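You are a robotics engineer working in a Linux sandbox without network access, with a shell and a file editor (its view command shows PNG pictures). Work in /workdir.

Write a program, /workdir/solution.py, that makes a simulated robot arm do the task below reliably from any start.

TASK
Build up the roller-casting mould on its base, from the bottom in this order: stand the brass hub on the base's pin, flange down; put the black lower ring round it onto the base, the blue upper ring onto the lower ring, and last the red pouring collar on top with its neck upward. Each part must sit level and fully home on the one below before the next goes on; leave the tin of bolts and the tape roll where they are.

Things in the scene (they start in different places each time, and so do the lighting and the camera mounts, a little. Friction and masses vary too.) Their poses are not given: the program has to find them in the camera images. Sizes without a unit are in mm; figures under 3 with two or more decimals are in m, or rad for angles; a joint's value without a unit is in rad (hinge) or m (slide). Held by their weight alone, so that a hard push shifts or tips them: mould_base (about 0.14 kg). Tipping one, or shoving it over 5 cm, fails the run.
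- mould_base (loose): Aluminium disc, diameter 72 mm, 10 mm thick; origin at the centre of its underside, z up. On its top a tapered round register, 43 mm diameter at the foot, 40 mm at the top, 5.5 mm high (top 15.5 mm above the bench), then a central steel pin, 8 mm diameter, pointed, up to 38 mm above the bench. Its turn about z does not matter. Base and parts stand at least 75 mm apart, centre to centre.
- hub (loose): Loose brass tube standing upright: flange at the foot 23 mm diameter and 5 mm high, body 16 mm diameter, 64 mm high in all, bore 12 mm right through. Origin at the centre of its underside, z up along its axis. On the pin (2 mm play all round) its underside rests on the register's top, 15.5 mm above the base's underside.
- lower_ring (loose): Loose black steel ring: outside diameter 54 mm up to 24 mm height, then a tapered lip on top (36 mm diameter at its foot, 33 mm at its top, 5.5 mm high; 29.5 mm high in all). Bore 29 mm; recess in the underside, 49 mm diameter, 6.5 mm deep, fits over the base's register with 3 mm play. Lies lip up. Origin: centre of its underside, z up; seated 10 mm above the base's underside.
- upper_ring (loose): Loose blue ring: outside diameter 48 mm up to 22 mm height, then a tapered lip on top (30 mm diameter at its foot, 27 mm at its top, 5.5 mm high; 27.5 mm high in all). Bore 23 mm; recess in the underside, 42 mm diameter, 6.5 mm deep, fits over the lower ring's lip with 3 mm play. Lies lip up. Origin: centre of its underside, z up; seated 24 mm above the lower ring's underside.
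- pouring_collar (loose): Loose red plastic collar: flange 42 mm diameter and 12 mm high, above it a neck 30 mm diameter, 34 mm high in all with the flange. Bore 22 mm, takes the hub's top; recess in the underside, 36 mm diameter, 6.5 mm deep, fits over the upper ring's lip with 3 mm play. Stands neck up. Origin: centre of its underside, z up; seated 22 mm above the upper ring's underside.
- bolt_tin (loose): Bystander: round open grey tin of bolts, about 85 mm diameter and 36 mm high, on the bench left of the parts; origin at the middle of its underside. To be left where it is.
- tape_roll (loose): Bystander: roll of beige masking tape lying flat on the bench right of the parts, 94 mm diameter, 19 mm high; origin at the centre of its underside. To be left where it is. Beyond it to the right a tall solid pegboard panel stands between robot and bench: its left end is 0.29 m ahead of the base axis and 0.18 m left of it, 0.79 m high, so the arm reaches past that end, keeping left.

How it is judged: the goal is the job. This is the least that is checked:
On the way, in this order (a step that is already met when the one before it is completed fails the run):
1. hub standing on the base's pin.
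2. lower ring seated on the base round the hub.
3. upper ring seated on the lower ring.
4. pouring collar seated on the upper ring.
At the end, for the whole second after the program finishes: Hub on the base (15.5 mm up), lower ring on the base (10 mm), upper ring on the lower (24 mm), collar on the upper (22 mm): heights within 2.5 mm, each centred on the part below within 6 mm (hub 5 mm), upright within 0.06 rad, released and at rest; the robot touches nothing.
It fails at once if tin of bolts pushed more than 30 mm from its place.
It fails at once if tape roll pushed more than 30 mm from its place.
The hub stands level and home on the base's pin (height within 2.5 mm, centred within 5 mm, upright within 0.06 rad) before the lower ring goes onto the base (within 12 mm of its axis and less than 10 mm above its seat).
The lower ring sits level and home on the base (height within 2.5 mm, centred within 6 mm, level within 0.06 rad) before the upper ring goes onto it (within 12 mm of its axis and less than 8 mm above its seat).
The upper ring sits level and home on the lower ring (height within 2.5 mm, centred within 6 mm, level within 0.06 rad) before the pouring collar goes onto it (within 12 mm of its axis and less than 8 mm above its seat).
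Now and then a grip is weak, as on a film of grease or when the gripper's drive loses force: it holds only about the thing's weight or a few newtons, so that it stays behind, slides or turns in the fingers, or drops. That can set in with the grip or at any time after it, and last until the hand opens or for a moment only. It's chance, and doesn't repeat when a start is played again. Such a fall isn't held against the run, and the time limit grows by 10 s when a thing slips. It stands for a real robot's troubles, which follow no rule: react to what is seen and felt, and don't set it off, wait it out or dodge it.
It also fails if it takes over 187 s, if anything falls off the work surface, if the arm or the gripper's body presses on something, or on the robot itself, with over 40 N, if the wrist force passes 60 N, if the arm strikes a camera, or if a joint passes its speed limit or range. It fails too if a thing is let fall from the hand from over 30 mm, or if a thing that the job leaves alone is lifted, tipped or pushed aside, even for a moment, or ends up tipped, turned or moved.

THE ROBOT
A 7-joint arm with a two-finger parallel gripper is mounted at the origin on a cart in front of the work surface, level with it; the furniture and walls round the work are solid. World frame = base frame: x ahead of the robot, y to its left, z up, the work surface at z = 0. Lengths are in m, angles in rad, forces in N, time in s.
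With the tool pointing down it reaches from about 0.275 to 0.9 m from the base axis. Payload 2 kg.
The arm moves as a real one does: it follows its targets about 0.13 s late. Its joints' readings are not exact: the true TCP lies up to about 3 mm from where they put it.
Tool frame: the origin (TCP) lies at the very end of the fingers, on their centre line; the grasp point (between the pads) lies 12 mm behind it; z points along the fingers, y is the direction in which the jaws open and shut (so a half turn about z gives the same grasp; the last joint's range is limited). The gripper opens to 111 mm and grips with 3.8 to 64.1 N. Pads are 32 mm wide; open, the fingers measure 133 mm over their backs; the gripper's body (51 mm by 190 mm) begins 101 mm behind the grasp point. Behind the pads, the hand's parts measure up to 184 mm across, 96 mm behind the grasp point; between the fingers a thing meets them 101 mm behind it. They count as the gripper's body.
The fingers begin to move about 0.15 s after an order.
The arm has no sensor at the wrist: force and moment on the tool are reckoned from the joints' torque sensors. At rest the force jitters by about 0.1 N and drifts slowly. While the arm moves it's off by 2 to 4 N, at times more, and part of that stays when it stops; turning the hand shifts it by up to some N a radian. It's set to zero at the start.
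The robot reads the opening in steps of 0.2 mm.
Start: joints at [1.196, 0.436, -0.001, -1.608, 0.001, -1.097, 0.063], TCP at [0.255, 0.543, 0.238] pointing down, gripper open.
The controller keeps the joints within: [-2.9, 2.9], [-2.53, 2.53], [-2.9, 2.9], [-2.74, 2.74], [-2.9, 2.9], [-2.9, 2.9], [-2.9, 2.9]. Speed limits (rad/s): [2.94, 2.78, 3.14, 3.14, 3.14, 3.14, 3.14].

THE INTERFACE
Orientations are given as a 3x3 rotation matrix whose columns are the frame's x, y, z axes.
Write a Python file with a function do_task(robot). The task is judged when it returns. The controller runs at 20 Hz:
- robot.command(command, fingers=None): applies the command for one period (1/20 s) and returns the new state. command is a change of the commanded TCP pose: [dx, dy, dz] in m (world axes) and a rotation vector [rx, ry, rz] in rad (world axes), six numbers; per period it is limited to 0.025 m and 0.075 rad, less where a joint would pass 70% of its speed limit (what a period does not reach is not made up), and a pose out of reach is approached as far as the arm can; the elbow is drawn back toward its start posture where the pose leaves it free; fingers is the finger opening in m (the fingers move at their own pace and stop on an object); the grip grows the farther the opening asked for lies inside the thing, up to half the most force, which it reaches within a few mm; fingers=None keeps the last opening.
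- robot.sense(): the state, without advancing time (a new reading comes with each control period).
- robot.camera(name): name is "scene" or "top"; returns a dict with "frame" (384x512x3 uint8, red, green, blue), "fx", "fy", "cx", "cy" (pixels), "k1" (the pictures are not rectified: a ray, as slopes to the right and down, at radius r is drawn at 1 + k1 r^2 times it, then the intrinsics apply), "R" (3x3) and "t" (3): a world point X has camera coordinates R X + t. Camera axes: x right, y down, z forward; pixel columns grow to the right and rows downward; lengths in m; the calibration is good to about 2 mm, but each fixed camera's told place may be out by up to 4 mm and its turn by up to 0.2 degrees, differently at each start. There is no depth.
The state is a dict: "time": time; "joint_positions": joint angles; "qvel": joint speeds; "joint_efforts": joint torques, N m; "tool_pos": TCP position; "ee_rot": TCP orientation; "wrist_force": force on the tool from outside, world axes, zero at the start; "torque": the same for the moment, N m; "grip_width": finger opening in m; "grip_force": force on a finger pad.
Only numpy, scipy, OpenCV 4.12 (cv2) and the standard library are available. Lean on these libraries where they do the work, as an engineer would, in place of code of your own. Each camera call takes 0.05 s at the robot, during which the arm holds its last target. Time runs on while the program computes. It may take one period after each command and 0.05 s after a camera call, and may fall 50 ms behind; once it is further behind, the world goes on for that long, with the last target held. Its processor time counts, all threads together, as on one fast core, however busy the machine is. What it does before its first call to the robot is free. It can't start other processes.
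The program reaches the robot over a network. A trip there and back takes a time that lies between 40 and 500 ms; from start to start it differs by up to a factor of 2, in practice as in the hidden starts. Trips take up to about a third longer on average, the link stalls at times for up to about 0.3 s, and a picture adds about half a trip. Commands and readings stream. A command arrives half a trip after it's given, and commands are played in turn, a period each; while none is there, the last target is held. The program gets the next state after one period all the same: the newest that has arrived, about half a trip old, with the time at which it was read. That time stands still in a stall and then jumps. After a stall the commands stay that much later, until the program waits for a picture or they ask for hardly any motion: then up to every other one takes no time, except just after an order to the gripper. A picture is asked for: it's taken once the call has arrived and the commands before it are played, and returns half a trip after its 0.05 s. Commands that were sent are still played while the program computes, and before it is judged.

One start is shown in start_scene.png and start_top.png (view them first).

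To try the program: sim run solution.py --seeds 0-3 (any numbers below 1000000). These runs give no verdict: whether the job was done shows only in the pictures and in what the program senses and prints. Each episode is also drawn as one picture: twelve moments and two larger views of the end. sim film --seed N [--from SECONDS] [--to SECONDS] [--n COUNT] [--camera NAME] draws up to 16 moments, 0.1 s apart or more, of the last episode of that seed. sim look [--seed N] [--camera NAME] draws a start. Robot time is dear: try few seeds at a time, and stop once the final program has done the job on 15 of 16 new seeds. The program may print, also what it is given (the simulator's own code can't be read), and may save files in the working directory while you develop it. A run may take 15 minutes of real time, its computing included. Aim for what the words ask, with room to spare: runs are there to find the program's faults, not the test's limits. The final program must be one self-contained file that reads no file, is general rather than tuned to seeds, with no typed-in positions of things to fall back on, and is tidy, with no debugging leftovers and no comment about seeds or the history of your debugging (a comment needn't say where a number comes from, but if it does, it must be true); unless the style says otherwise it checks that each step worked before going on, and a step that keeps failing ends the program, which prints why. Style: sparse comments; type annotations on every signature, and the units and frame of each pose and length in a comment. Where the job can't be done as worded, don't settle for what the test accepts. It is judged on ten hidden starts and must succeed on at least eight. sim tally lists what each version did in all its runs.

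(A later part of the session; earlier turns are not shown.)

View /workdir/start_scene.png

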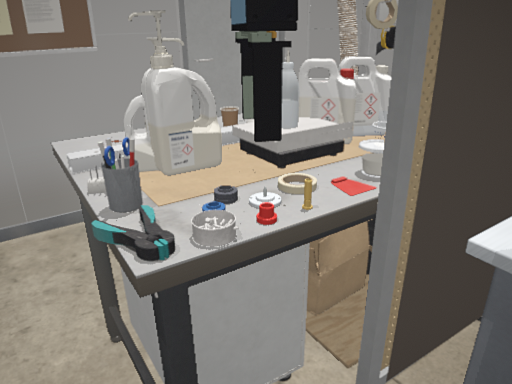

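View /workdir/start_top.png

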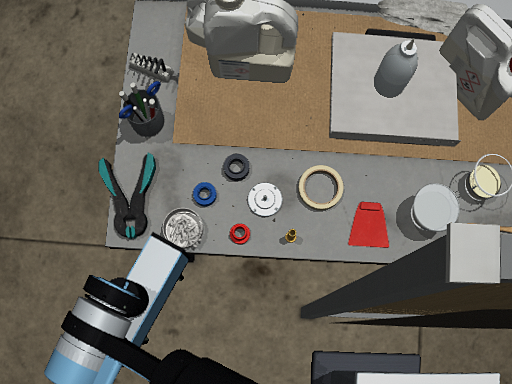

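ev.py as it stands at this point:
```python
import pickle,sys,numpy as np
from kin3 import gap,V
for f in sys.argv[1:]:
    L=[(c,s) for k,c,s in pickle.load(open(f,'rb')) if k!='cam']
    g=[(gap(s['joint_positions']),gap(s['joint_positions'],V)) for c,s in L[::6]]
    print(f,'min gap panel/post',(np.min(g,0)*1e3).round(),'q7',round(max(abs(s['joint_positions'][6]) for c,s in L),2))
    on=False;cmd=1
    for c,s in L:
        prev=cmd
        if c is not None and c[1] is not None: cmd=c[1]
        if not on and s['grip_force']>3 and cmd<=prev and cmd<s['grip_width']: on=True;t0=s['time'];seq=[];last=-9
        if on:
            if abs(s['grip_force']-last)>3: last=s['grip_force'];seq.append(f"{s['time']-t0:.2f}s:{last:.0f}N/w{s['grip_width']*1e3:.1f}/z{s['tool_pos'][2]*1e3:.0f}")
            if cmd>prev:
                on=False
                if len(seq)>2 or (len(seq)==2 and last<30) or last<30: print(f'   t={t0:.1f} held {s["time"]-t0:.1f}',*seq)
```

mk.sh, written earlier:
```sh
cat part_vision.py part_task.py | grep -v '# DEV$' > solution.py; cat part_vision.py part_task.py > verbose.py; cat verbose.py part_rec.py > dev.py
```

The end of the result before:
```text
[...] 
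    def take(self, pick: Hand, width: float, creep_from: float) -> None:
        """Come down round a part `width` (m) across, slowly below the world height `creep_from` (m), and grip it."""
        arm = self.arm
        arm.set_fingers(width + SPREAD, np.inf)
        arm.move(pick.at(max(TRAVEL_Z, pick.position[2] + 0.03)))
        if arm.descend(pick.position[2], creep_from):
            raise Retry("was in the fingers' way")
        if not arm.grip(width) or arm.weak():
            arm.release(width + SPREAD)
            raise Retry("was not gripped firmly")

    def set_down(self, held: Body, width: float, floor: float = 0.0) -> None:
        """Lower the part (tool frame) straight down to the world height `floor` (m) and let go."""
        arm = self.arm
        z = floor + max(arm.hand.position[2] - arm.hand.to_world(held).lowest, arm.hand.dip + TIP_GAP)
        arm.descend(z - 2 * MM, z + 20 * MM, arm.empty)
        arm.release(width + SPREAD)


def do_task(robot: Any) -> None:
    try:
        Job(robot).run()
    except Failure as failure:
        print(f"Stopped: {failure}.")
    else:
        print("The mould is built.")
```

```bash
cd /workdir && sed -n 298,382p part_task.py; cat part_rec.py; cat mk.sh
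```

```bash
cd /workdir && sim run dev.py --seeds 10,23,25,31 > r.txt; grep -vE '^    (tape|tin|pouring collar 0|upper ring 0|hub 0|lower ring 0|base 0)|track (tape|pour|upper|hub|lower)' r.txt; python3 ev.py $(grep -o 'data/run.*pkl' r.txt)
```

```text
        rest = self.push

        def halted() -> bool:
            return self.push - rest > TOUCH or stop()

        if self.hand.position[2] > creep_from:
            self.move(self.hand.at(max(creep_from, z)), 0.1, halted)
        for _ in range(20 * RATE):
            if halted() or self.z < z + 0.7 * MM:
                break
            now = self.hand.position[2]
            self.step(self.hand.at(min(now, max(z, self.z - LEAD, now - 0.5 * MM))))
        self.wait(0.15, halted)
        touched = self.push - rest > TOUCH
        if touched:
            self.step(self.hand.at(max(self.hand.position[2], self.z - 0.5 * MM)))
        return touched

    def set_fingers(self, opening: float, speed: float) -> None:
        for value in np.linspace(self.opening, opening, int(abs(opening - self.opening) / speed * RATE) + 2)[1:]:
            self.step(self.hand, float(value))

    def grip(self, width: float) -> bool:
        """Close gently on something `width` (m) across; say whether it is between the fingers."""
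        self.set_fingers(width - BITE, 0.04)
        self.wait(1.4, lambda: not self.weak())
        self.wait(0.15)
        self.faltered = False
        return bool(abs(self.state["grip_width"] - width) < 3 * MM)

    def release(self, opening: float) -> None:
        self.set_fingers(opening, 0.06)
        self.wait(1.5, lambda: self.state["grip_width"] > opening - 4 * MM)

    def park(self) -> None:
        self.move(self.hand.at(max(self.hand.position[2], TRAVEL_Z)), 0.3)
        self.move(PARK)


class Eyes:
    """The two cameras, and where each thing was last seen."""

    def __init__(self, arm: Arm) -> None:
        self.arm = arm
        self.shifts = {"top": np.zeros(3), "scene": np.zeros(3)}  # corrections to the cameras' places, world, m
        self.views: dict[str, View] = {}  # taken with the arm parked
        self.things: dict[Shape, Body] = {}
        self.mould = [BASE]  # what is built so far
        self.decoys: dict[Shape, Array] = {}  # scene pixels whose background has a part's colour

    def others(self, *shapes: Shape) -> list[Body]:
        return [body for shape, body in self.things.items() if shape not in shapes]

    def picture(self, name: str) -> View:
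        view = View(name, self.arm.robot.camera(name), self.shifts[name])
        self.arm.state = self.arm.robot.sense()
        return view

    def look(self, *names: str) -> None:
        self.arm.park()
        self.views = {name: self.picture(name) for name in names}

    def patch(self, view: View, body: Body, margin: int, hidden: Sequence[Array] = ()) -> Patch:
        patch = Patch(view, body, [*view.in_front(body, self.others(body.shape)), *hidden], margin)
        if view.name == "scene" and body.shape in self.decoys:
            patch.visible &= ~crop(self.decoys[body.shape], patch.window)
        return patch

    def axis(self) -> Array:
        """World x, y (m) of the middle of what is built so far."""
        return np.mean([self.things[shape].origin[:2] for shape in self.mould], axis=0)

    def track(self, shape: Shape) -> bool:
        """Refine a standing thing's place from above; say whether it is still there."""
        body = self.things[shape]
        top = self.views["top"]
        if shape is BASE:
            seen, support = trace_base(top, body, top.in_front(body, self.others(BASE)))
        else:
            seen, support = fit(body, [self.patch(top, body, 8)], np.eye(3)[:2] * 10 * MM, [])
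        print("  track", shape.name, ((seen.origin - body.origin) * 1e3).round(1)[:2], round(support, 2))  # DEV
        found = support > 0.45
        if found:
            self.things[shape] = seen
        return found


_do_task = do_task
class _Rec:
    def __init__(s, r): s.r=r; s.log=[]
    def sense(s):
        x=s.r.sense(); s.log.append(('sense',None,x)); return x
    def command(s,c,f=None):
        x=s.r.command(c,f); s.log.append(('cmd',(np.array(c),f),x)); return x
    def camera(s,n):
        x=s.r.camera(n); s.log.append(('cam',n,x)); return x
def do_task(robot):
    import pickle,time,os
    r=_Rec(robot)
    try: _do_task(r)
    finally:
        n=f'data/run_{int(time.time())%1000000}_{os.getpid()}.pkl'; print(n); pickle.dump(r.log,open(n,'wb'))
cat part_vision.py part_task.py | grep -v '# DEV$' > solution.py; cat part_vision.py part_task.py > verbose.py; cat verbose.py part_rec.py > dev.py
```

```text
seed 10: ran (109.0 s, 0.75 s of it while the program computed)
  peaks (forces smoothed over 0.04 s; joint_speed as a share of its limit): {'wrist_N': 23.84, 'joint_speed': 0.36}
  printed:
      track base [ 0.  -0.4] 1.0
      yaw -1.55 room 9.9
    top shift [-2.8  0.   0. ]
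    scene [[0.3, 2.6], [0.5, 2.1], [0.3, 2.8], [0.4, 2.4]] [1.01 1.01 0.25 0.05]
    hub 20.2
      yaw -1.6 room 14.5
      in hand 27.2 [-0.3 -0.1  0.8] 0.004 1.0 32.1 False
      in hand 29.8 [ 0.8  0.  -2.6] 0.011 0.95 32.1 False
      down 38.7 -0.7 1.89 32.0
      track base [-0. -0.] 1.0
      SEATED? hub [ 0.8  0.8 -0.2] 0.009 0.95
    The hub is seated.
    lower ring 42.9
      yaw -1.6 room 15.6
      in hand 49.8 [-0.2 -0.  -0. ] 0.004 1.0 32.0 False
      in hand 51.5 [ 0.5  0.  -0. ] 0.004 0.99 32.0 False
      down 60.5 -0.7 0.17 32.1
      track base [ 0. -0.] 1.0
      SEATED? lower ring [ 0.4  1.7 -0.9] 0.031 0.99
    The lower ring is seated.
    upper ring 65.0
      yaw -1.6 room 14.7
      in hand 72.2 [-0.3 -0.  -0.4] 0.01 0.95 32.0 False
      in hand 73.9 [0.6 0.  0.8] 0.004 0.95 32.0 False
      down 81.9 -0.7 0.07 32.1
      track base [0.1 0. ] 0.99
      SEATED? upper ring [ 0.  -0.4 -0.6] 0.028 0.98
    The upper ring is seated.
    pouring collar 86.2
      yaw -1.6 room 15.6
      in hand 93.2 [-0.4 -0.  -0. ] 0.017 0.95 32.0 False
      in hand 95.8 [ 0.3  0.  -0.1] 0.006 0.98 32.0 False
      down 103.2 -0.7 -0.14 32.1
      track base [0.2 0. ] 0.99
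      SEATED? pouring collar [-0.2 -0.1 -0.6] 0.045 0.98
    The pouring collar is seated.
    The mould is built.
    data/run_222299_2439.pkl
seed 23: ran (100.05 s, 0.76 s of it while the program computed)
  peaks (forces smoothed over 0.04 s; joint_speed as a share of its limit): {'wrist_N': 7.96, 'joint_speed': 0.36}
  printed:
      track base [-0.4 -0.8] 0.99
      yaw -1.6 room 20.6
    top shift [-3.3  3.2  0. ]
    scene [[-1.5, 0.3], [-1.6, -0.5], [-1.4, -0.0], [-1.7, 0.4]] [1.01 0.28 1.01 1.01]
    hub 18.8
      yaw -1.6 room 14.5
      in hand 25.5 [-1.3 -0.2  1.3] 0.004 1.0 32.0 False
      in hand 27.0 [-1.3 -0.2  0.3] 0.001 1.0 32.0 False
      down 34.4 -0.7 0.25 32.0
      track base [0. 0.] 0.97
      SEATED? hub [ 0.6 -0.6 -0.4] 0.006 0.98
    The hub is seated.
    lower ring 38.4
      yaw -1.6 room 14.3
      in hand 45.8 [0.1 0.  0. ] 0.004 0.92 32.0 False
      in hand 47.7 [-0.3 -0.1 -0.4] 0.01 0.99 32.0 False
      down 55.5 -0.7 0.35 32.1
      track base [ 0.  -0.1] 0.98
      SEATED? lower ring [ 1.2 -0.9 -0.2] 0.019 0.98
    The lower ring is seated.
    upper ring 59.5
      yaw -1.6 room 16.0
      in hand 66.3 [ 0.2 -0.   0.5] 0.024 0.97 32.0 False
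      in hand 68.6 [-1.  -0.2  0.6] 0.008 0.95 32.0 False
      down 76.0 -0.7 0.36 32.1
      track base [-0.1 -0.2] 0.96
      SEATED? upper ring [ 1.   0.1 -0.4] 0.026 0.99
    The upper ring is seated.
    pouring collar 80.1
      yaw -1.6 room 24.4
      in hand 86.4 [-0.5 -0.   0.3] 0.007 0.98 32.1 False
      in hand 88.2 [-1.9 -0.3 -0.3] 0.004 0.99 32.0 False
      down 94.5 -0.7 0.35 32.1
      track base [-0.1 -0.3] 0.97
      SEATED? pouring collar [-0.1 -0.1  0. ] 0.034 0.99
    The pouring collar is seated.
    The mould is built.
    data/run_222293_2435.pkl
seed 25: ran (111.82 s, 1.41 s of it while the program computed)
  peaks (forces smoothed over 0.04 s; joint_speed as a share of its limit): {'wrist_N': 8.18, 'joint_speed': 0.36}
  printed:
      track base [ 0.1 -0.1] 1.0
      yaw -1.6 room 15.8
    top shift [1.5 1.6 0. ]
    scene [[-5.9, -2.8], [-5.2, -3.0], [-5.6, -1.8], [-5.8, -2.9]] [1.01 1.01 0.41 1.01]
    hub 18.9
      yaw -1.6 room 14.7
      in hand 25.4 [-0.9 -0.2  1.2] 0.008 0.98 32.0 False
      in hand 27.0 [-0.8 -0.1 -0. ] 0.002 0.98 32.0 False
      down 34.5 -0.7 0.23 32.0
      track base [-0. -0.] 1.0
      SEATED? hub [ 0.7 -0.4  0.3] 0.012 0.97
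    The hub is seated.
    lower ring 38.6
      yaw -1.45 room 9.8
      in hand 45.1 [0.2 0.  0.5] 0.002 0.99 32.0 False
      in hand 46.9 [-0.4 -0.1 -0.1] 0.008 1.0 32.0 False
      down 55.0 -0.7 0.36 32.1
      track base [-0.1 -0. ] 0.96
      SEATED? lower ring [ 0.8 -1.   0.8] 0.025 0.99
    The lower ring is seated.
    upper ring 59.2
      yaw -1.6 room 14.3
      in hand 66.1 [-1.7 -0.2  0.4] 0.005 0.95 32.0 False
      in hand 67.9 [-1.3 -0.1  0. ] 0.013 0.94 32.0 False
      down 75.2 -0.7 0.29 32.1
      track base [-0.4 -0.1] 0.96
      SEATED? upper ring [ 0.1 -0.  -0.2] 0.03 0.98
    The upper ring is seated.
    pouring collar 79.2
      yaw -1.6 room 15.8
      in hand 84.9 [-1.2 -0.1 -0.1] 0.011 0.99 19.7 True
    The pouring collar slipped as it was lifted.
      track base [-0.4 -0.2] 0.96
      SEATED? pouring collar [-0.1 -0.6 -0.9] 0.205 0.0
    pouring collar 90.1
         fit [414.2 309.9  16.8] 0.06 -0.34 -1.5 0.99 546 True
         fit [416.1 309.7  10.1] 2.62 -0.31 -12.1 0.86 427 False
         fit [415.  308.5  10.1] 2.67 -0.8 -11.8 0.86 424 False
      yaw -1.6 room 15.8
      in hand 97.6 [-0.4 -0.1  0.4] 0.015 0.99 32.0 False
      in hand 100.1 [-1.1 -0.2  0.1] 0.002 0.98 32.0 False
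      down 106.3 -0.7 0.39 32.1
      track base [-0.4 -0.1] 0.96
      SEATED? pouring collar [ 0.6  0.1 -0.1] 0.042 1.0
    The pouring collar is seated.
    The mould is built.
    data/run_222314_2440.pkl
seed 31: ran (102.48 s, 0.82 s of it while the program computed)
  peaks (forces smoothed over 0.04 s; joint_speed as a share of its limit): {'wrist_N': 15.32, 'joint_speed': 0.36}
  printed:
      track base [-1.2 -0.6] 1.0
      yaw -1.6 room 16.0
    top shift [-6.8 -1.   0. ]
    scene [[0.2, 1.8], [0.2, 2.8], [0.4, 2.0], [0.3, 3.7]] [0.25 0.23 0.98 1.01]
    hub 18.9
      yaw -1.6 room 15.4
      in hand 25.4 [-1.  -0.2  0.5] 0.0 0.99 32.0 False
      in hand 27.8 [0.5 0.  0.7] 0.007 0.84 32.0 False
      down 35.8 -0.7 0.05 32.1
      track base [-0.  0.] 1.0
      SEATED? hub [-0.4 -0.1  0.1] 0.004 0.9
    The hub is seated.
    lower ring 39.9
      yaw -1.6 room 14.2
      in hand 46.9 [ 0.  -0.   0.7] 0.0 1.0 32.0 False
      in hand 48.5 [0.5 0.  1.7] 0.004 0.98 32.0 False
      down 57.1 -0.7 0.09 32.1
      track base [-0.1  0. ] 1.0
      SEATED? lower ring [ 0.2 -0.6 -0.9] 0.036 0.99
    The lower ring is seated.
    upper ring 61.2
      yaw -1.6 room 13.9
      in hand 68.4 [-0.6 -0.1  1.2] 0.002 0.9 32.0 False
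      in hand 70.9 [0.8 0.  2.2] 0.022 0.94 32.0 False
      down 78.5 -0.7 -0.18 32.1
      track base [ 0.1 -0.1] 1.0
      SEATED? upper ring [-0.8 -0.2  0.3] 0.016 0.93
    The upper ring is seated.
    pouring collar 82.6
      yaw -1.6 room 15.4
      in hand 89.0 [-0.8 -0.1  0.2] 0.012 0.98 32.0 False
      in hand 90.7 [0.5 0.  1.5] 0.02 0.96 32.1 False
      down 97.2 -0.7 0.1 32.1
      track base [ 0.1 -0. ] 1.0
      SEATED? pouring collar [ 0.6 -0.4 -0.1] 0.049 0.97
    The pouring collar is seated.
    The mould is built.
    data/run_222298_2438.pkl
seed 10 drawn, picture: /workdir/pics/film_51_10.png
seed 23 drawn, picture: /workdir/pics/film_51_23.png
seed 25 drawn, picture: /workdir/pics/film_51_25.png
seed 31 drawn, picture: /workdir/pics/film_51_31.png
4 run
data/run_222299_2439.pkl min gap panel/post [38.  5.] q7 2.51
data/run_222293_2435.pkl min gap panel/post [41.  8.] q7 2.53
data/run_222314_2440.pkl min gap panel/post [42. 10.] q7 2.4
   t=83.8 held 2.0 0.00s:32N/w29.5/z19 0.21s:21N/w28.5/z19
data/run_222298_2438.pkl min gap panel/post [57. 24.] q7 2.52
```

```bash
cd /workdir && cat ev.py; cat an.py; python3 an.py data/run_222299_2439.pkl 33 40 2
```

View /workdir/pics/film_51_10.png

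```text
import pickle,sys,numpy as np
from kin3 import gap,V
for f in sys.argv[1:]:
    L=[(c,s) for k,c,s in pickle.load(open(f,'rb')) if k!='cam']
    g=[(gap(s['joint_positions']),gap(s['joint_positions'],V)) for c,s in L[::6]]
    print(f,'min gap panel/post',(np.min(g,0)*1e3).round(),'q7',round(max(abs(s['joint_positions'][6]) for c,s in L),2))
    on=False;cmd=1
    for c,s in L:
        prev=cmd
        if c is not None and c[1] is not None: cmd=c[1]
        if not on and s['grip_force']>3 and cmd<=prev and cmd<s['grip_width']: on=True;t0=s['time'];seq=[];last=-9
        if on:
            if abs(s['grip_force']-last)>3: last=s['grip_force'];seq.append(f"{s['time']-t0:.2f}s:{last:.0f}N/w{s['grip_width']*1e3:.1f}/z{s['tool_pos'][2]*1e3:.0f}")
            if cmd>prev:
                on=False
                if len(seq)>2 or (len(seq)==2 and last<30) or last<30: print(f'   t={t0:.1f} held {s["time"]-t0:.1f}',*seq)
import pickle,sys,numpy as np
from kin2 import *
np.set_printoptions(precision=3,suppress=True,linewidth=200)
L=pickle.load(open(sys.argv[1],'rb')); a,b,k=float(sys.argv[2]),float(sys.argv[3]),int(sys.argv[4]); f=None
for i,(kind,c,s) in enumerate(L):
    if kind=='cam': 
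        if a<t<b: print('cam',c)
        continue
    t=s['time']
    if kind=='cmd' and c[1] is not None: f=c[1]
    if a<t<b and i%k==0:
        R=s['ee_rot']; q=s['joint_positions']
        print(f"{t:.2f}",(s['tool_pos']*1e3).round(1),f"{np.arctan2(R[1,1],R[0,1]):.2f}",q.round(2),f"{clr(q):.3f}",s['wrist_force'].round(1),f"{(f or 0)*1e3:.1f} {s['grip_width']*1e3:.1f} {s['grip_force']:.1f}")
33.03 [421.1 315.   53.2] -1.60 [ 0.96  0.57 -0.2  -2.06 -0.06 -0.39  0.88] 0.124 [-0.7  0.7  1.1] 10.0 15.0 32.1
33.13 [421.1 315.   53.1] -1.60 [ 0.96  0.57 -0.2  -2.06 -0.06 -0.39  0.88] 0.124 [-0.9  0.5  1.1] 10.0 15.0 32.1
33.24 [421.  314.9  53.2] -1.60 [ 0.96  0.57 -0.21 -2.06 -0.06 -0.39  0.88] 0.124 [-1.1  0.6  1.1] 10.0 15.0 32.1
33.36 [421.  314.9  53.3] -1.60 [ 0.96  0.57 -0.21 -2.06 -0.06 -0.39  0.87] 0.124 [-1.7  0.8  1.3] 10.0 15.0 32.1
33.44 [421.1 315.   53.2] -1.60 [ 0.96  0.57 -0.21 -2.06 -0.06 -0.39  0.87] 0.124 [-1.6  0.6  1.2] 10.0 15.0 32.0
33.54 [421.2 315.1  52.6] -1.60 [ 0.96  0.57 -0.21 -2.06 -0.05 -0.39  0.87] 0.124 [-1.   0.2  0.4] 10.0 15.0 32.0
33.66 [421.2 315.2  51.4] -1.60 [ 0.96  0.58 -0.21 -2.06 -0.05 -0.39  0.87] 0.124 [ 1.2  0.7 -0.2] 10.0 15.0 32.0
33.74 [421.1 315.   50.9] -1.60 [ 0.96  0.58 -0.21 -2.06 -0.05 -0.39  0.87] 0.124 [1.2 0.2 0.1] 10.0 15.0 32.0
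33.84 [421.1 315.   50.8] -1.60 [ 0.96  0.58 -0.21 -2.06 -0.05 -0.39  0.87] 0.125 [1.2 0.2 0.2] 10.0 15.0 32.1
33.89 [421.1 315.   50.8] -1.60 [ 0.96  0.58 -0.21 -2.06 -0.05 -0.39  0.87] 0.125 [1.3 0.2 0.4] 10.0 15.0 32.1
33.94 [421.  314.9  50.8] -1.60 [ 0.96  0.58 -0.21 -2.06 -0.05 -0.39  0.87] 0.125 [1.5 0.2 0.3] 10.0 15.0 32.0
34.15 [421.  314.9  50.8] -1.60 [ 0.96  0.58 -0.21 -2.06 -0.05 -0.39  0.87] 0.125 [1.2 0.1 0.8] 10.0 15.0 32.0
34.19 [421.  315.   50.7] -1.60 [ 0.96  0.58 -0.21 -2.06 -0.05 -0.39  0.87] 0.125 [1.4 0.4 1.1] 10.0 15.0 32.0
34.27 [421.1 315.1  50.1] -1.60 [ 0.96  0.58 -0.21 -2.06 -0.05 -0.39  0.87] 0.125 [ 1.3 -1.   0.9] 10.0 15.0 32.0
34.44 [421.1 315.   48.5] -1.60 [ 0.97  0.58 -0.21 -2.06 -0.05 -0.38  0.87] 0.125 [ 1.1 -1.1  0.9] 10.0 15.0 32.1
34.52 [421.  314.9  48.4] -1.60 [ 0.97  0.58 -0.21 -2.06 -0.05 -0.38  0.87] 0.125 [ 1.  -1.4  0.6] 10.0 15.0 32.1
34.62 [421.  314.9  48.4] -1.60 [ 0.97  0.58 -0.21 -2.06 -0.04 -0.38  0.86] 0.125 [ 1.2 -1.1  0.5] 10.0 15.0 32.1
34.73 [421.1 315.   48.5] -1.60 [ 0.97  0.58 -0.21 -2.06 -0.04 -0.38  0.86] 0.126 [ 1.2 -1.2  0.1] 10.0 15.0 32.1
34.81 [421.1 315.   48.6] -1.60 [ 0.97  0.58 -0.21 -2.06 -0.04 -0.38  0.86] 0.126 [ 1.3 -0.7  0.6] 10.0 15.0 32.0
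34.91 [421.1 315.1  48.6] -1.60 [ 0.97  0.58 -0.21 -2.06 -0.04 -0.38  0.86] 0.126 [ 1.1 -0.6  0.7] 10.0 15.0 32.1
35.04 [421.3 315.2  47.9] -1.60 [ 0.97  0.58 -0.21 -2.06 -0.04 -0.38  0.86] 0.126 [ 1.  -0.8  1. ] 10.0 15.0 32.1
35.15 [421.3 315.3  46.8] -1.60 [ 0.97  0.59 -0.21 -2.06 -0.04 -0.38  0.86] 0.126 [ 0.2 -0.2  0.6] 10.0 15.0 32.1
35.24 [421.3 315.2  46.2] -1.60 [ 0.97  0.59 -0.21 -2.06 -0.04 -0.38  0.86] 0.126 [ 0.7 -0.2  0.7] 10.0 15.0 32.0
35.30 [421.3 315.1  46.1] -1.60 [ 0.97  0.59 -0.21 -2.06 -0.04 -0.38  0.86] 0.126 [ 0.4 -0.3  1.1] 10.0 15.0 32.1
35.39 [421.2 315.1  46.1] -1.60 [ 0.97  0.59 -0.21 -2.06 -0.04 -0.38  0.86] 0.126 [ 0.2 -0.2  1.1] 10.0 15.0 32.1
35.44 [421.2 315.1  46.2] -1.60 [ 0.97  0.59 -0.21 -2.06 -0.04 -0.38  0.86] 0.126 [ 0.3 -0.2  1.1] 10.0 15.0 32.0
35.63 [421.1 315.1  46.2] -1.60 [ 0.97  0.59 -0.22 -2.06 -0.04 -0.38  0.86] 0.126 [ 0.6 -0.3  1.4] 10.0 15.0 32.1
35.76 [421.4 315.3  45.6] -1.60 [ 0.97  0.59 -0.22 -2.06 -0.04 -0.38  0.86] 0.127 [0.6 0.4 1. ] 10.0 15.0 32.1
35.84 [421.4 315.4  44.8] -1.60 [ 0.97  0.59 -0.22 -2.06 -0.04 -0.37  0.86] 0.127 [0.9 0.5 1.4] 10.0 15.0 32.1
35.94 [421.3 315.2  44. ] -1.60 [ 0.97  0.59 -0.22 -2.06 -0.03 -0.37  0.86] 0.127 [-0.   0.6  1.5] 10.0 15.0 32.0
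36.05 [421.2 315.1  43.8] -1.60 [ 0.97  0.59 -0.22 -2.06 -0.03 -0.37  0.86] 0.127 [0.5 0.7 1.5] 10.0 15.0 32.0
36.14 [421.1 315.   43.9] -1.60 [ 0.97  0.59 -0.22 -2.06 -0.03 -0.37  0.86] 0.127 [0.4 0.8 1.7] 10.0 15.0 32.0
36.21 [421.1 315.   43.9] -1.60 [ 0.97  0.59 -0.22 -2.06 -0.03 -0.37  0.85] 0.127 [0.5 1.  1.7] 10.0 15.0 32.0
36.30 [421.2 315.2  43.8] -1.60 [ 0.97  0.59 -0.22 -2.06 -0.03 -0.37  0.85] 0.127 [0.1 0.5 2.1] 10.0 15.0 32.0
36.40 [421.3 315.2  43. ] -1.60 [ 0.97  0.59 -0.22 -2.06 -0.03 -0.37  0.85] 0.127 [0.1 0.5 2.4] 10.0 15.0 32.0
36.54 [421.  314.9  41.7] -1.60 [ 0.97  0.6  -0.22 -2.06 -0.03 -0.37  0.85] 0.128 [-0.8  0.2  1.8] 10.0 15.0 32.1
36.64 [421.  314.8  41.5] -1.60 [ 0.97  0.6  -0.22 -2.06 -0.03 -0.37  0.85] 0.128 [-0.9  0.4  1.7] 10.0 15.0 32.0
36.76 [421.  314.9  41.5] -1.60 [ 0.97  0.6  -0.22 -2.06 -0.03 -0.37  0.85] 0.128 [-0.4  0.4  1.9] 10.0 15.0 32.0
36.86 [420.9 314.9  41.5] -1.60 [ 0.97  0.6  -0.22 -2.06 -0.03 -0.37  0.85] 0.128 [-0.3  0.3  2. ] 10.0 15.0 32.1
36.89 [420.9 314.9  41.6] -1.60 [ 0.97  0.6  -0.22 -2.06 -0.03 -0.37  0.85] 0.128 [-0.5  0.2  2.3] 10.0 15.0 32.0
36.99 [421.1 315.1  41.3] -1.60 [ 0.97  0.6  -0.22 -2.06 -0.03 -0.37  0.85] 0.128 [-0.7  0.5  2.4] 10.0 15.0 32.1
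37.09 [421.2 315.2  40.4] -1.60 [ 0.97  0.6  -0.22 -2.06 -0.03 -0.37  0.85] 0.128 [-0.   1.   1.9] 10.0 15.0 32.1
37.25 [421.1 315.1  39.2] -1.60 [ 0.97  0.6  -0.22 -2.06 -0.03 -0.36  0.85] 0.128 [-0.1  1.6  2.1] 10.0 15.0 32.1
37.34 [421.2 315.   39.2] -1.60 [ 0.97  0.6  -0.22 -2.06 -0.03 -0.36  0.85] 0.128 [-0.3  1.5  1.9] 10.0 15.0 32.1
37.44 [421.2 315.   39.2] -1.60 [ 0.97  0.6  -0.22 -2.06 -0.02 -0.36  0.85] 0.128 [-0.1  1.8  1.7] 10.0 15.0 32.1
37.55 [421.1 315.   39.2] -1.60 [ 0.97  0.6  -0.22 -2.06 -0.02 -0.36  0.85] 0.128 [-0.1  1.8  1.7] 10.0 15.0 32.1
37.65 [421.2 315.2  39.1] -1.60 [ 0.97  0.6  -0.22 -2.06 -0.02 -0.36  0.85] 0.128 [-0.4  1.8  1.4] 10.0 15.0 32.0
37.75 [421.2 315.2  38.3] -1.60 [ 0.97  0.6  -0.22 -2.06 -0.02 -0.36  0.85] 0.129 [-0.2  2.6  0.8] 10.0 15.0 32.0
37.80 [421.1 315.1  37.8] -1.60 [ 0.97  0.61 -0.22 -2.06 -0.02 -0.36  0.85] 0.129 [-0.9  2.6  0.9] 10.0 15.0 32.0
37.90 [421.  314.9  36.9] -1.60 [ 0.97  0.61 -0.22 -2.06 -0.02 -0.36  0.85] 0.129 [0.3 2.1 0.9] 10.0 15.0 32.0
38.02 [421.  314.8  36.8] -1.60 [ 0.97  0.61 -0.22 -2.06 -0.02 -0.36  0.85] 0.129 [-0.1  2.3  0.4] 10.0 15.0 32.0
38.15 [421.  314.8  36.8] -1.60 [ 0.97  0.61 -0.22 -2.06 -0.02 -0.36  0.85] 0.129 [-0.2  2.5  0.2] 10.0 15.0 32.0
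38.23 [421.  314.9  36.8] -1.60 [ 0.97  0.61 -0.22 -2.06 -0.02 -0.36  0.85] 0.129 [0.3 1.9 0.4] 10.0 15.0 32.0
38.27 [421.1 315.   36.6] -1.60 [ 0.97  0.61 -0.22 -2.06 -0.02 -0.36  0.85] 0.129 [-0.3  2.2 -0.2] 10.0 15.0 32.0
38.38 [421.1 315.1  35.9] -1.60 [ 0.97  0.61 -0.22 -2.06 -0.02 -0.36  0.84] 0.129 [-0.2  1.9  0.1] 10.0 15.0 32.1
38.44 [421.1 315.   35.6] -1.60 [ 0.97  0.61 -0.22 -2.06 -0.02 -0.36  0.84] 0.129 [-0.   1.4 -0.1] 10.0 15.0 32.0
38.66 [421.7 315.1  35.4] -1.60 [ 0.97  0.61 -0.22 -2.06 -0.02 -0.35  0.84] 0.129 [-2.7  0.8 12.8] 10.0 15.0 32.0
38.75 [421.7 315.1  35.4] -1.60 [ 0.97  0.61 -0.22 -2.06 -0.02 -0.35  0.84] 0.129 [-2.2  0.5 11.7] 15.1 15.0 32.0
38.83 [421.7 315.1  35.4] -1.60 [ 0.97  0.61 -0.22 -2.06 -0.02 -0.35  0.84] 0.129 [-2.2  0.7 12.5] 20.3 15.0 32.1
38.91 [421.8 315.1  35.4] -1.60 [ 0.97  0.61 -0.22 -2.06 -0.02 -0.35  0.84] 0.129 [-3.2  0.5 16.7] 25.4 15.0 32.1
39.01 [422.1 315.2  35.3] -1.60 [ 0.97  0.61 -0.22 -2.06 -0.02 -0.35  0.84] 0.129 [-3.8 -0.  22.6] 28.0 15.0 32.1
39.11 [422.4 315.3  35.3] -1.60 [ 0.97  0.61 -0.22 -2.06 -0.02 -0.35  0.84] 0.130 [-4.   0.5 20.9] 28.0 15.0 32.1
39.17 [422.4 315.3  35.4] -1.60 [ 0.97  0.61 -0.22 -2.06 -0.02 -0.35  0.84] 0.130 [-3.1  0.9 17.6] 28.0 15.0 32.1
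39.27 [422.4 315.3  35.4] -1.60 [ 0.97  0.61 -0.22 -2.06 -0.02 -0.35  0.84] 0.130 [-2.1  0.8 13.8] 28.0 15.2 24.4
39.43 [421.7 315.   35.2] -1.60 [ 0.97  0.61 -0.22 -2.06 -0.02 -0.35  0.84] 0.130 [0.  2.7 1.1] 28.0 20.1 0.0
39.52 [421.5 314.9  35.1] -1.60 [ 0.97  0.61 -0.22 -2.06 -0.01 -0.35  0.84] 0.130 [0.  2.6 0.9] 28.0 24.1 0.0
39.64 [421.3 314.8  35.1] -1.60 [ 0.97  0.61 -0.22 -2.06 -0.01 -0.35  0.84] 0.130 [-0.4  2.3  0.9] 28.0 27.6 0.0
39.73 [421.2 314.8  35.1] -1.60 [ 0.97  0.61 -0.22 -2.06 -0.01 -0.35  0.84] 0.130 [-0.4  1.9  0.6] 28.0 27.8 0.0
39.78 [421.2 314.8  35.1] -1.60 [ 0.97  0.61 -0.22 -2.06 -0.01 -0.35  0.84] 0.130 [-0.2  2.1  0.6] 28.0 28.1 0.0
39.88 [421.1 314.9  35.1] -1.60 [ 0.97  0.61 -0.22 -2.06 -0.01 -0.35  0.84] 0.130 [-0.3  1.9  0.4] 28.0 28.1 0.0
```

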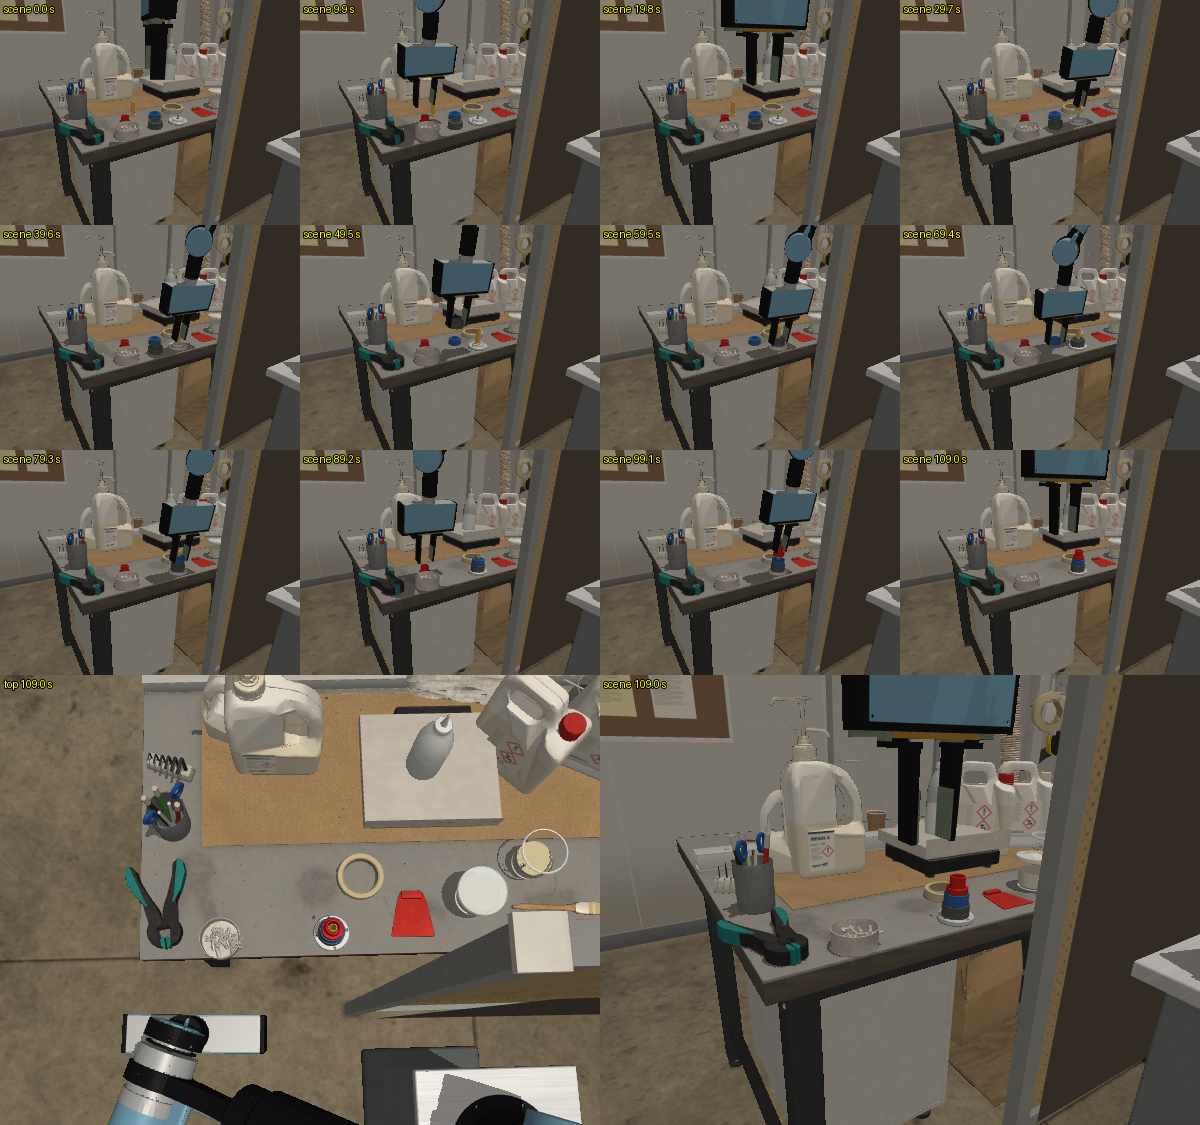

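```bash
cd /workdir && cat kin3.py; cat kin2.py; sim tally | tail -30
```

```text
import pickle,numpy as np
from kin2 import *
np.set_printoptions(precision=3,suppress=True,linewidth=200)
W=np.array([-0.02,0.279,0.396,0.682,0.72,0.146,0.003])
th=np.linspace(0,2*np.pi,24,endpoint=False);c,s=np.cos(th),np.sin(th)
pts=np.vstack([np.c_[.052*c,0*c-.036,.052*s]]+[np.c_[.043*c,-.01+.043*s,0*c+z] for z in (.17,.22,.29)])
e0=pts[:24]; m0=pts[24:48]
pts=np.vstack([pts]+[e0+u*(m0[np.argmin(m0[:,1])]+np.c_[e0[:,0]*.4,0*c,0*c]-e0) for u in np.linspace(0,1,12)]+[np.c_[.043*c,-.01+.043*s,0*c+z] for z in np.linspace(.17,.29,12)])
def gap(q,corner=(.29,.18),x1=.33):
    R=np.eye(3)
    for i,a in enumerate('zyzy'): R=R@Ro.from_euler(a,q[i]*sg[i]).as_matrix()
    P=fk(q)[2][3]+pts@R.T
    dx=np.maximum(corner[0]-P[:,0],P[:,0]-x1);dy=P[:,1]-corner[1]
    return np.where((dx>0)&(dy>0),np.hypot(dx,dy),np.maximum(dx,dy)).min()
def step(q,p,Rd,dt=.05):
    q=q.copy()
    J=fk(q)[3];n=np.linalg.svd(J)[2][-1];q+=n*(n@(W*(q0-q)))*dt
    for i in range(3):
        P,R,o,J=fk(q); q+=np.linalg.pinv(J)@np.r_[p-P,Ro.from_matrix(Rd@(R@Rt).T).as_rotvec()]
    return q
def steady(p,Rd):
    q=ik(np.array(p),Rd,q0)
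    for i in range(25): q=step(q,np.array(p),Rd,1.)
    return q
V=(.275,.21)
if __name__=='__main__':
    L=[x for x in pickle.load(open('data/run_219476_1291.pkl','rb')) if x[0]=='cmd']; s=L[-1][2]; q=s['joint_positions'];print(s['time'])
    y0=np.arctan2(s['ee_rot'][1,1],s['ee_rot'][0,1])
    for i in range(14):
        q=step(q,s['tool_pos'],down(y0+i*.055)); print(round(y0+i*.055,2),q,round(gap(q),3),round(gap(q,V),3))
    log,pics=pickle.load(open('data/probe2.pkl','rb'))
    for p in pics: print(p['tag'],round(gap(p['s']['joint_positions']),3),round(gap(p['s']['joint_positions'],V),3))
    L=[x[2] for x in pickle.load(open('data/run_219648_1292.pkl','rb')) if x[0]=='cmd'][::5]; g=[gap(s['joint_positions']) for s in L];i=np.argmin(g);print('run1',min(g),L[i]['time'],L[i]['tool_pos'])
    for xy in([.435,.305],[.51,.36],[.57,.425],[.435,.41],[.51,.49]):
        print(xy,[(z,round(gap(q),3),round(gap(q,V),3)) for z in(.01,.05,.11) for q in [steady(xy+[z],down(-1.5))]])
import numpy as np
from scipy.spatial.transform import Rotation as Ro
L=np.array([[0,0,.3076],[0,.09,0],[0,-.078,.5282],[0,0,0],[0,0,.4222],[0,-.05,0],[0,0,.3553]]);sg=[1,1,1,-1,1,-1,1]
q0=np.array([1.196,0.436,-0.001,-1.608,0.001,-1.097,0.063])
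def fk(q):
    R=np.eye(3);p=np.zeros(3);o=[];ax=[]
    for i,a in enumerate('zyzyzyz'):
        R=R@Ro.from_euler(a,q[i]*sg[i]).as_matrix(); o.append(p.copy());ax.append(R[:,'xyz'.index(a)]*sg[i]); p=p+R@L[i]
    J=np.array([np.r_[np.cross(a,p-x),a] for a,x in zip(ax,o)]).T
    return p,R,o,J
def down(yaw):
    y=np.array([np.cos(yaw),np.sin(yaw),0]); z=np.array([0,0,-1.]); return np.column_stack([np.cross(y,z),y,z])
Rt=fk(q0)[1].T@np.array([[.4248,.9053,0],[.9053,-.4248,0],[0,0,-1]])
def ik(p,Rd,q,k=.2,n=40):
    q=q.copy()
    for i in range(n):
        P,R,o,J=fk(q); e=np.r_[p-P,Ro.from_matrix(Rd@(R@Rt).T).as_rotvec()]; Jp=np.linalg.pinv(J)
        q+=.5*Jp@e+k*(np.eye(7)-Jp@J)@(q0-q)
    return q
def clr(q):
    o=fk(q)[2];Ls=o[3]+np.linspace(0,1,101)[:,None]*(o[5]-o[3]);return np.linalg.norm(Ls[:,:2]-[.29,.18],axis=1).min()
if __name__=='__main__':
  for p in ([.43,.31,.11],[.43,.31,.01],[.43,.29,.01],[.52,.36,.01],[.58,.43,.01],[.43,.42,.11],[.52,.52,.01],[.21,.54,.22]):
    q=q0;print(p)
    for yaw in (0.3,-.5,-1,-1.5,-2.07,-2.6,-3.2,-3.7,-4.):
        q=ik(np.array(p),down(yaw),q); print('  ',yaw,q.round(2),clr(q).round(3))
version 1, probe.py: 2 runs, on seeds 0-1; peak wrist force 0 N, highest fall 0 mm, largest shift of a thing to be left alone 0 mm
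version 2, probe.py: 32 runs, on seeds 2-33; peak wrist force 0 N, highest fall 0 mm, largest shift of a thing to be left alone 0 mm
version 3, probe2.py: 1 runs, on seeds 0; peak wrist force 21 N, highest fall 0 mm, largest shift of a thing to be left alone 0 mm
version 4, dev.py: 2 runs, on seeds 0-1; peak wrist force 11 N, highest fall 14 mm, largest shift of a thing to be left alone 0 mm
version 5, dev.py: 4 runs, on seeds 0-3; peak wrist force 27 N, highest fall 0 mm, largest shift of a thing to be left alone 0 mm
version 6, dev.py: 4 runs, on seeds 2-5; peak wrist force 19 N, highest fall 0 mm, largest shift of a thing to be left alone 0 mm
version 7, t_hub.py: 1 runs, on seeds 4; peak wrist force 9 N, highest fall 3 mm, largest shift of a thing to be left alone 0 mm
version 8, t_col.py: 1 runs, on seeds 2; peak wrist force 11 N, highest fall 1 mm, largest shift of a thing to be left alone 0 mm
version 9, dev.py: 4 runs, on seeds 10,23,25,31; peak wrist force 24 N, highest fall 0 mm, largest shift of a thing to be left alone 0 mm
The program as it stands hasn't run.
```

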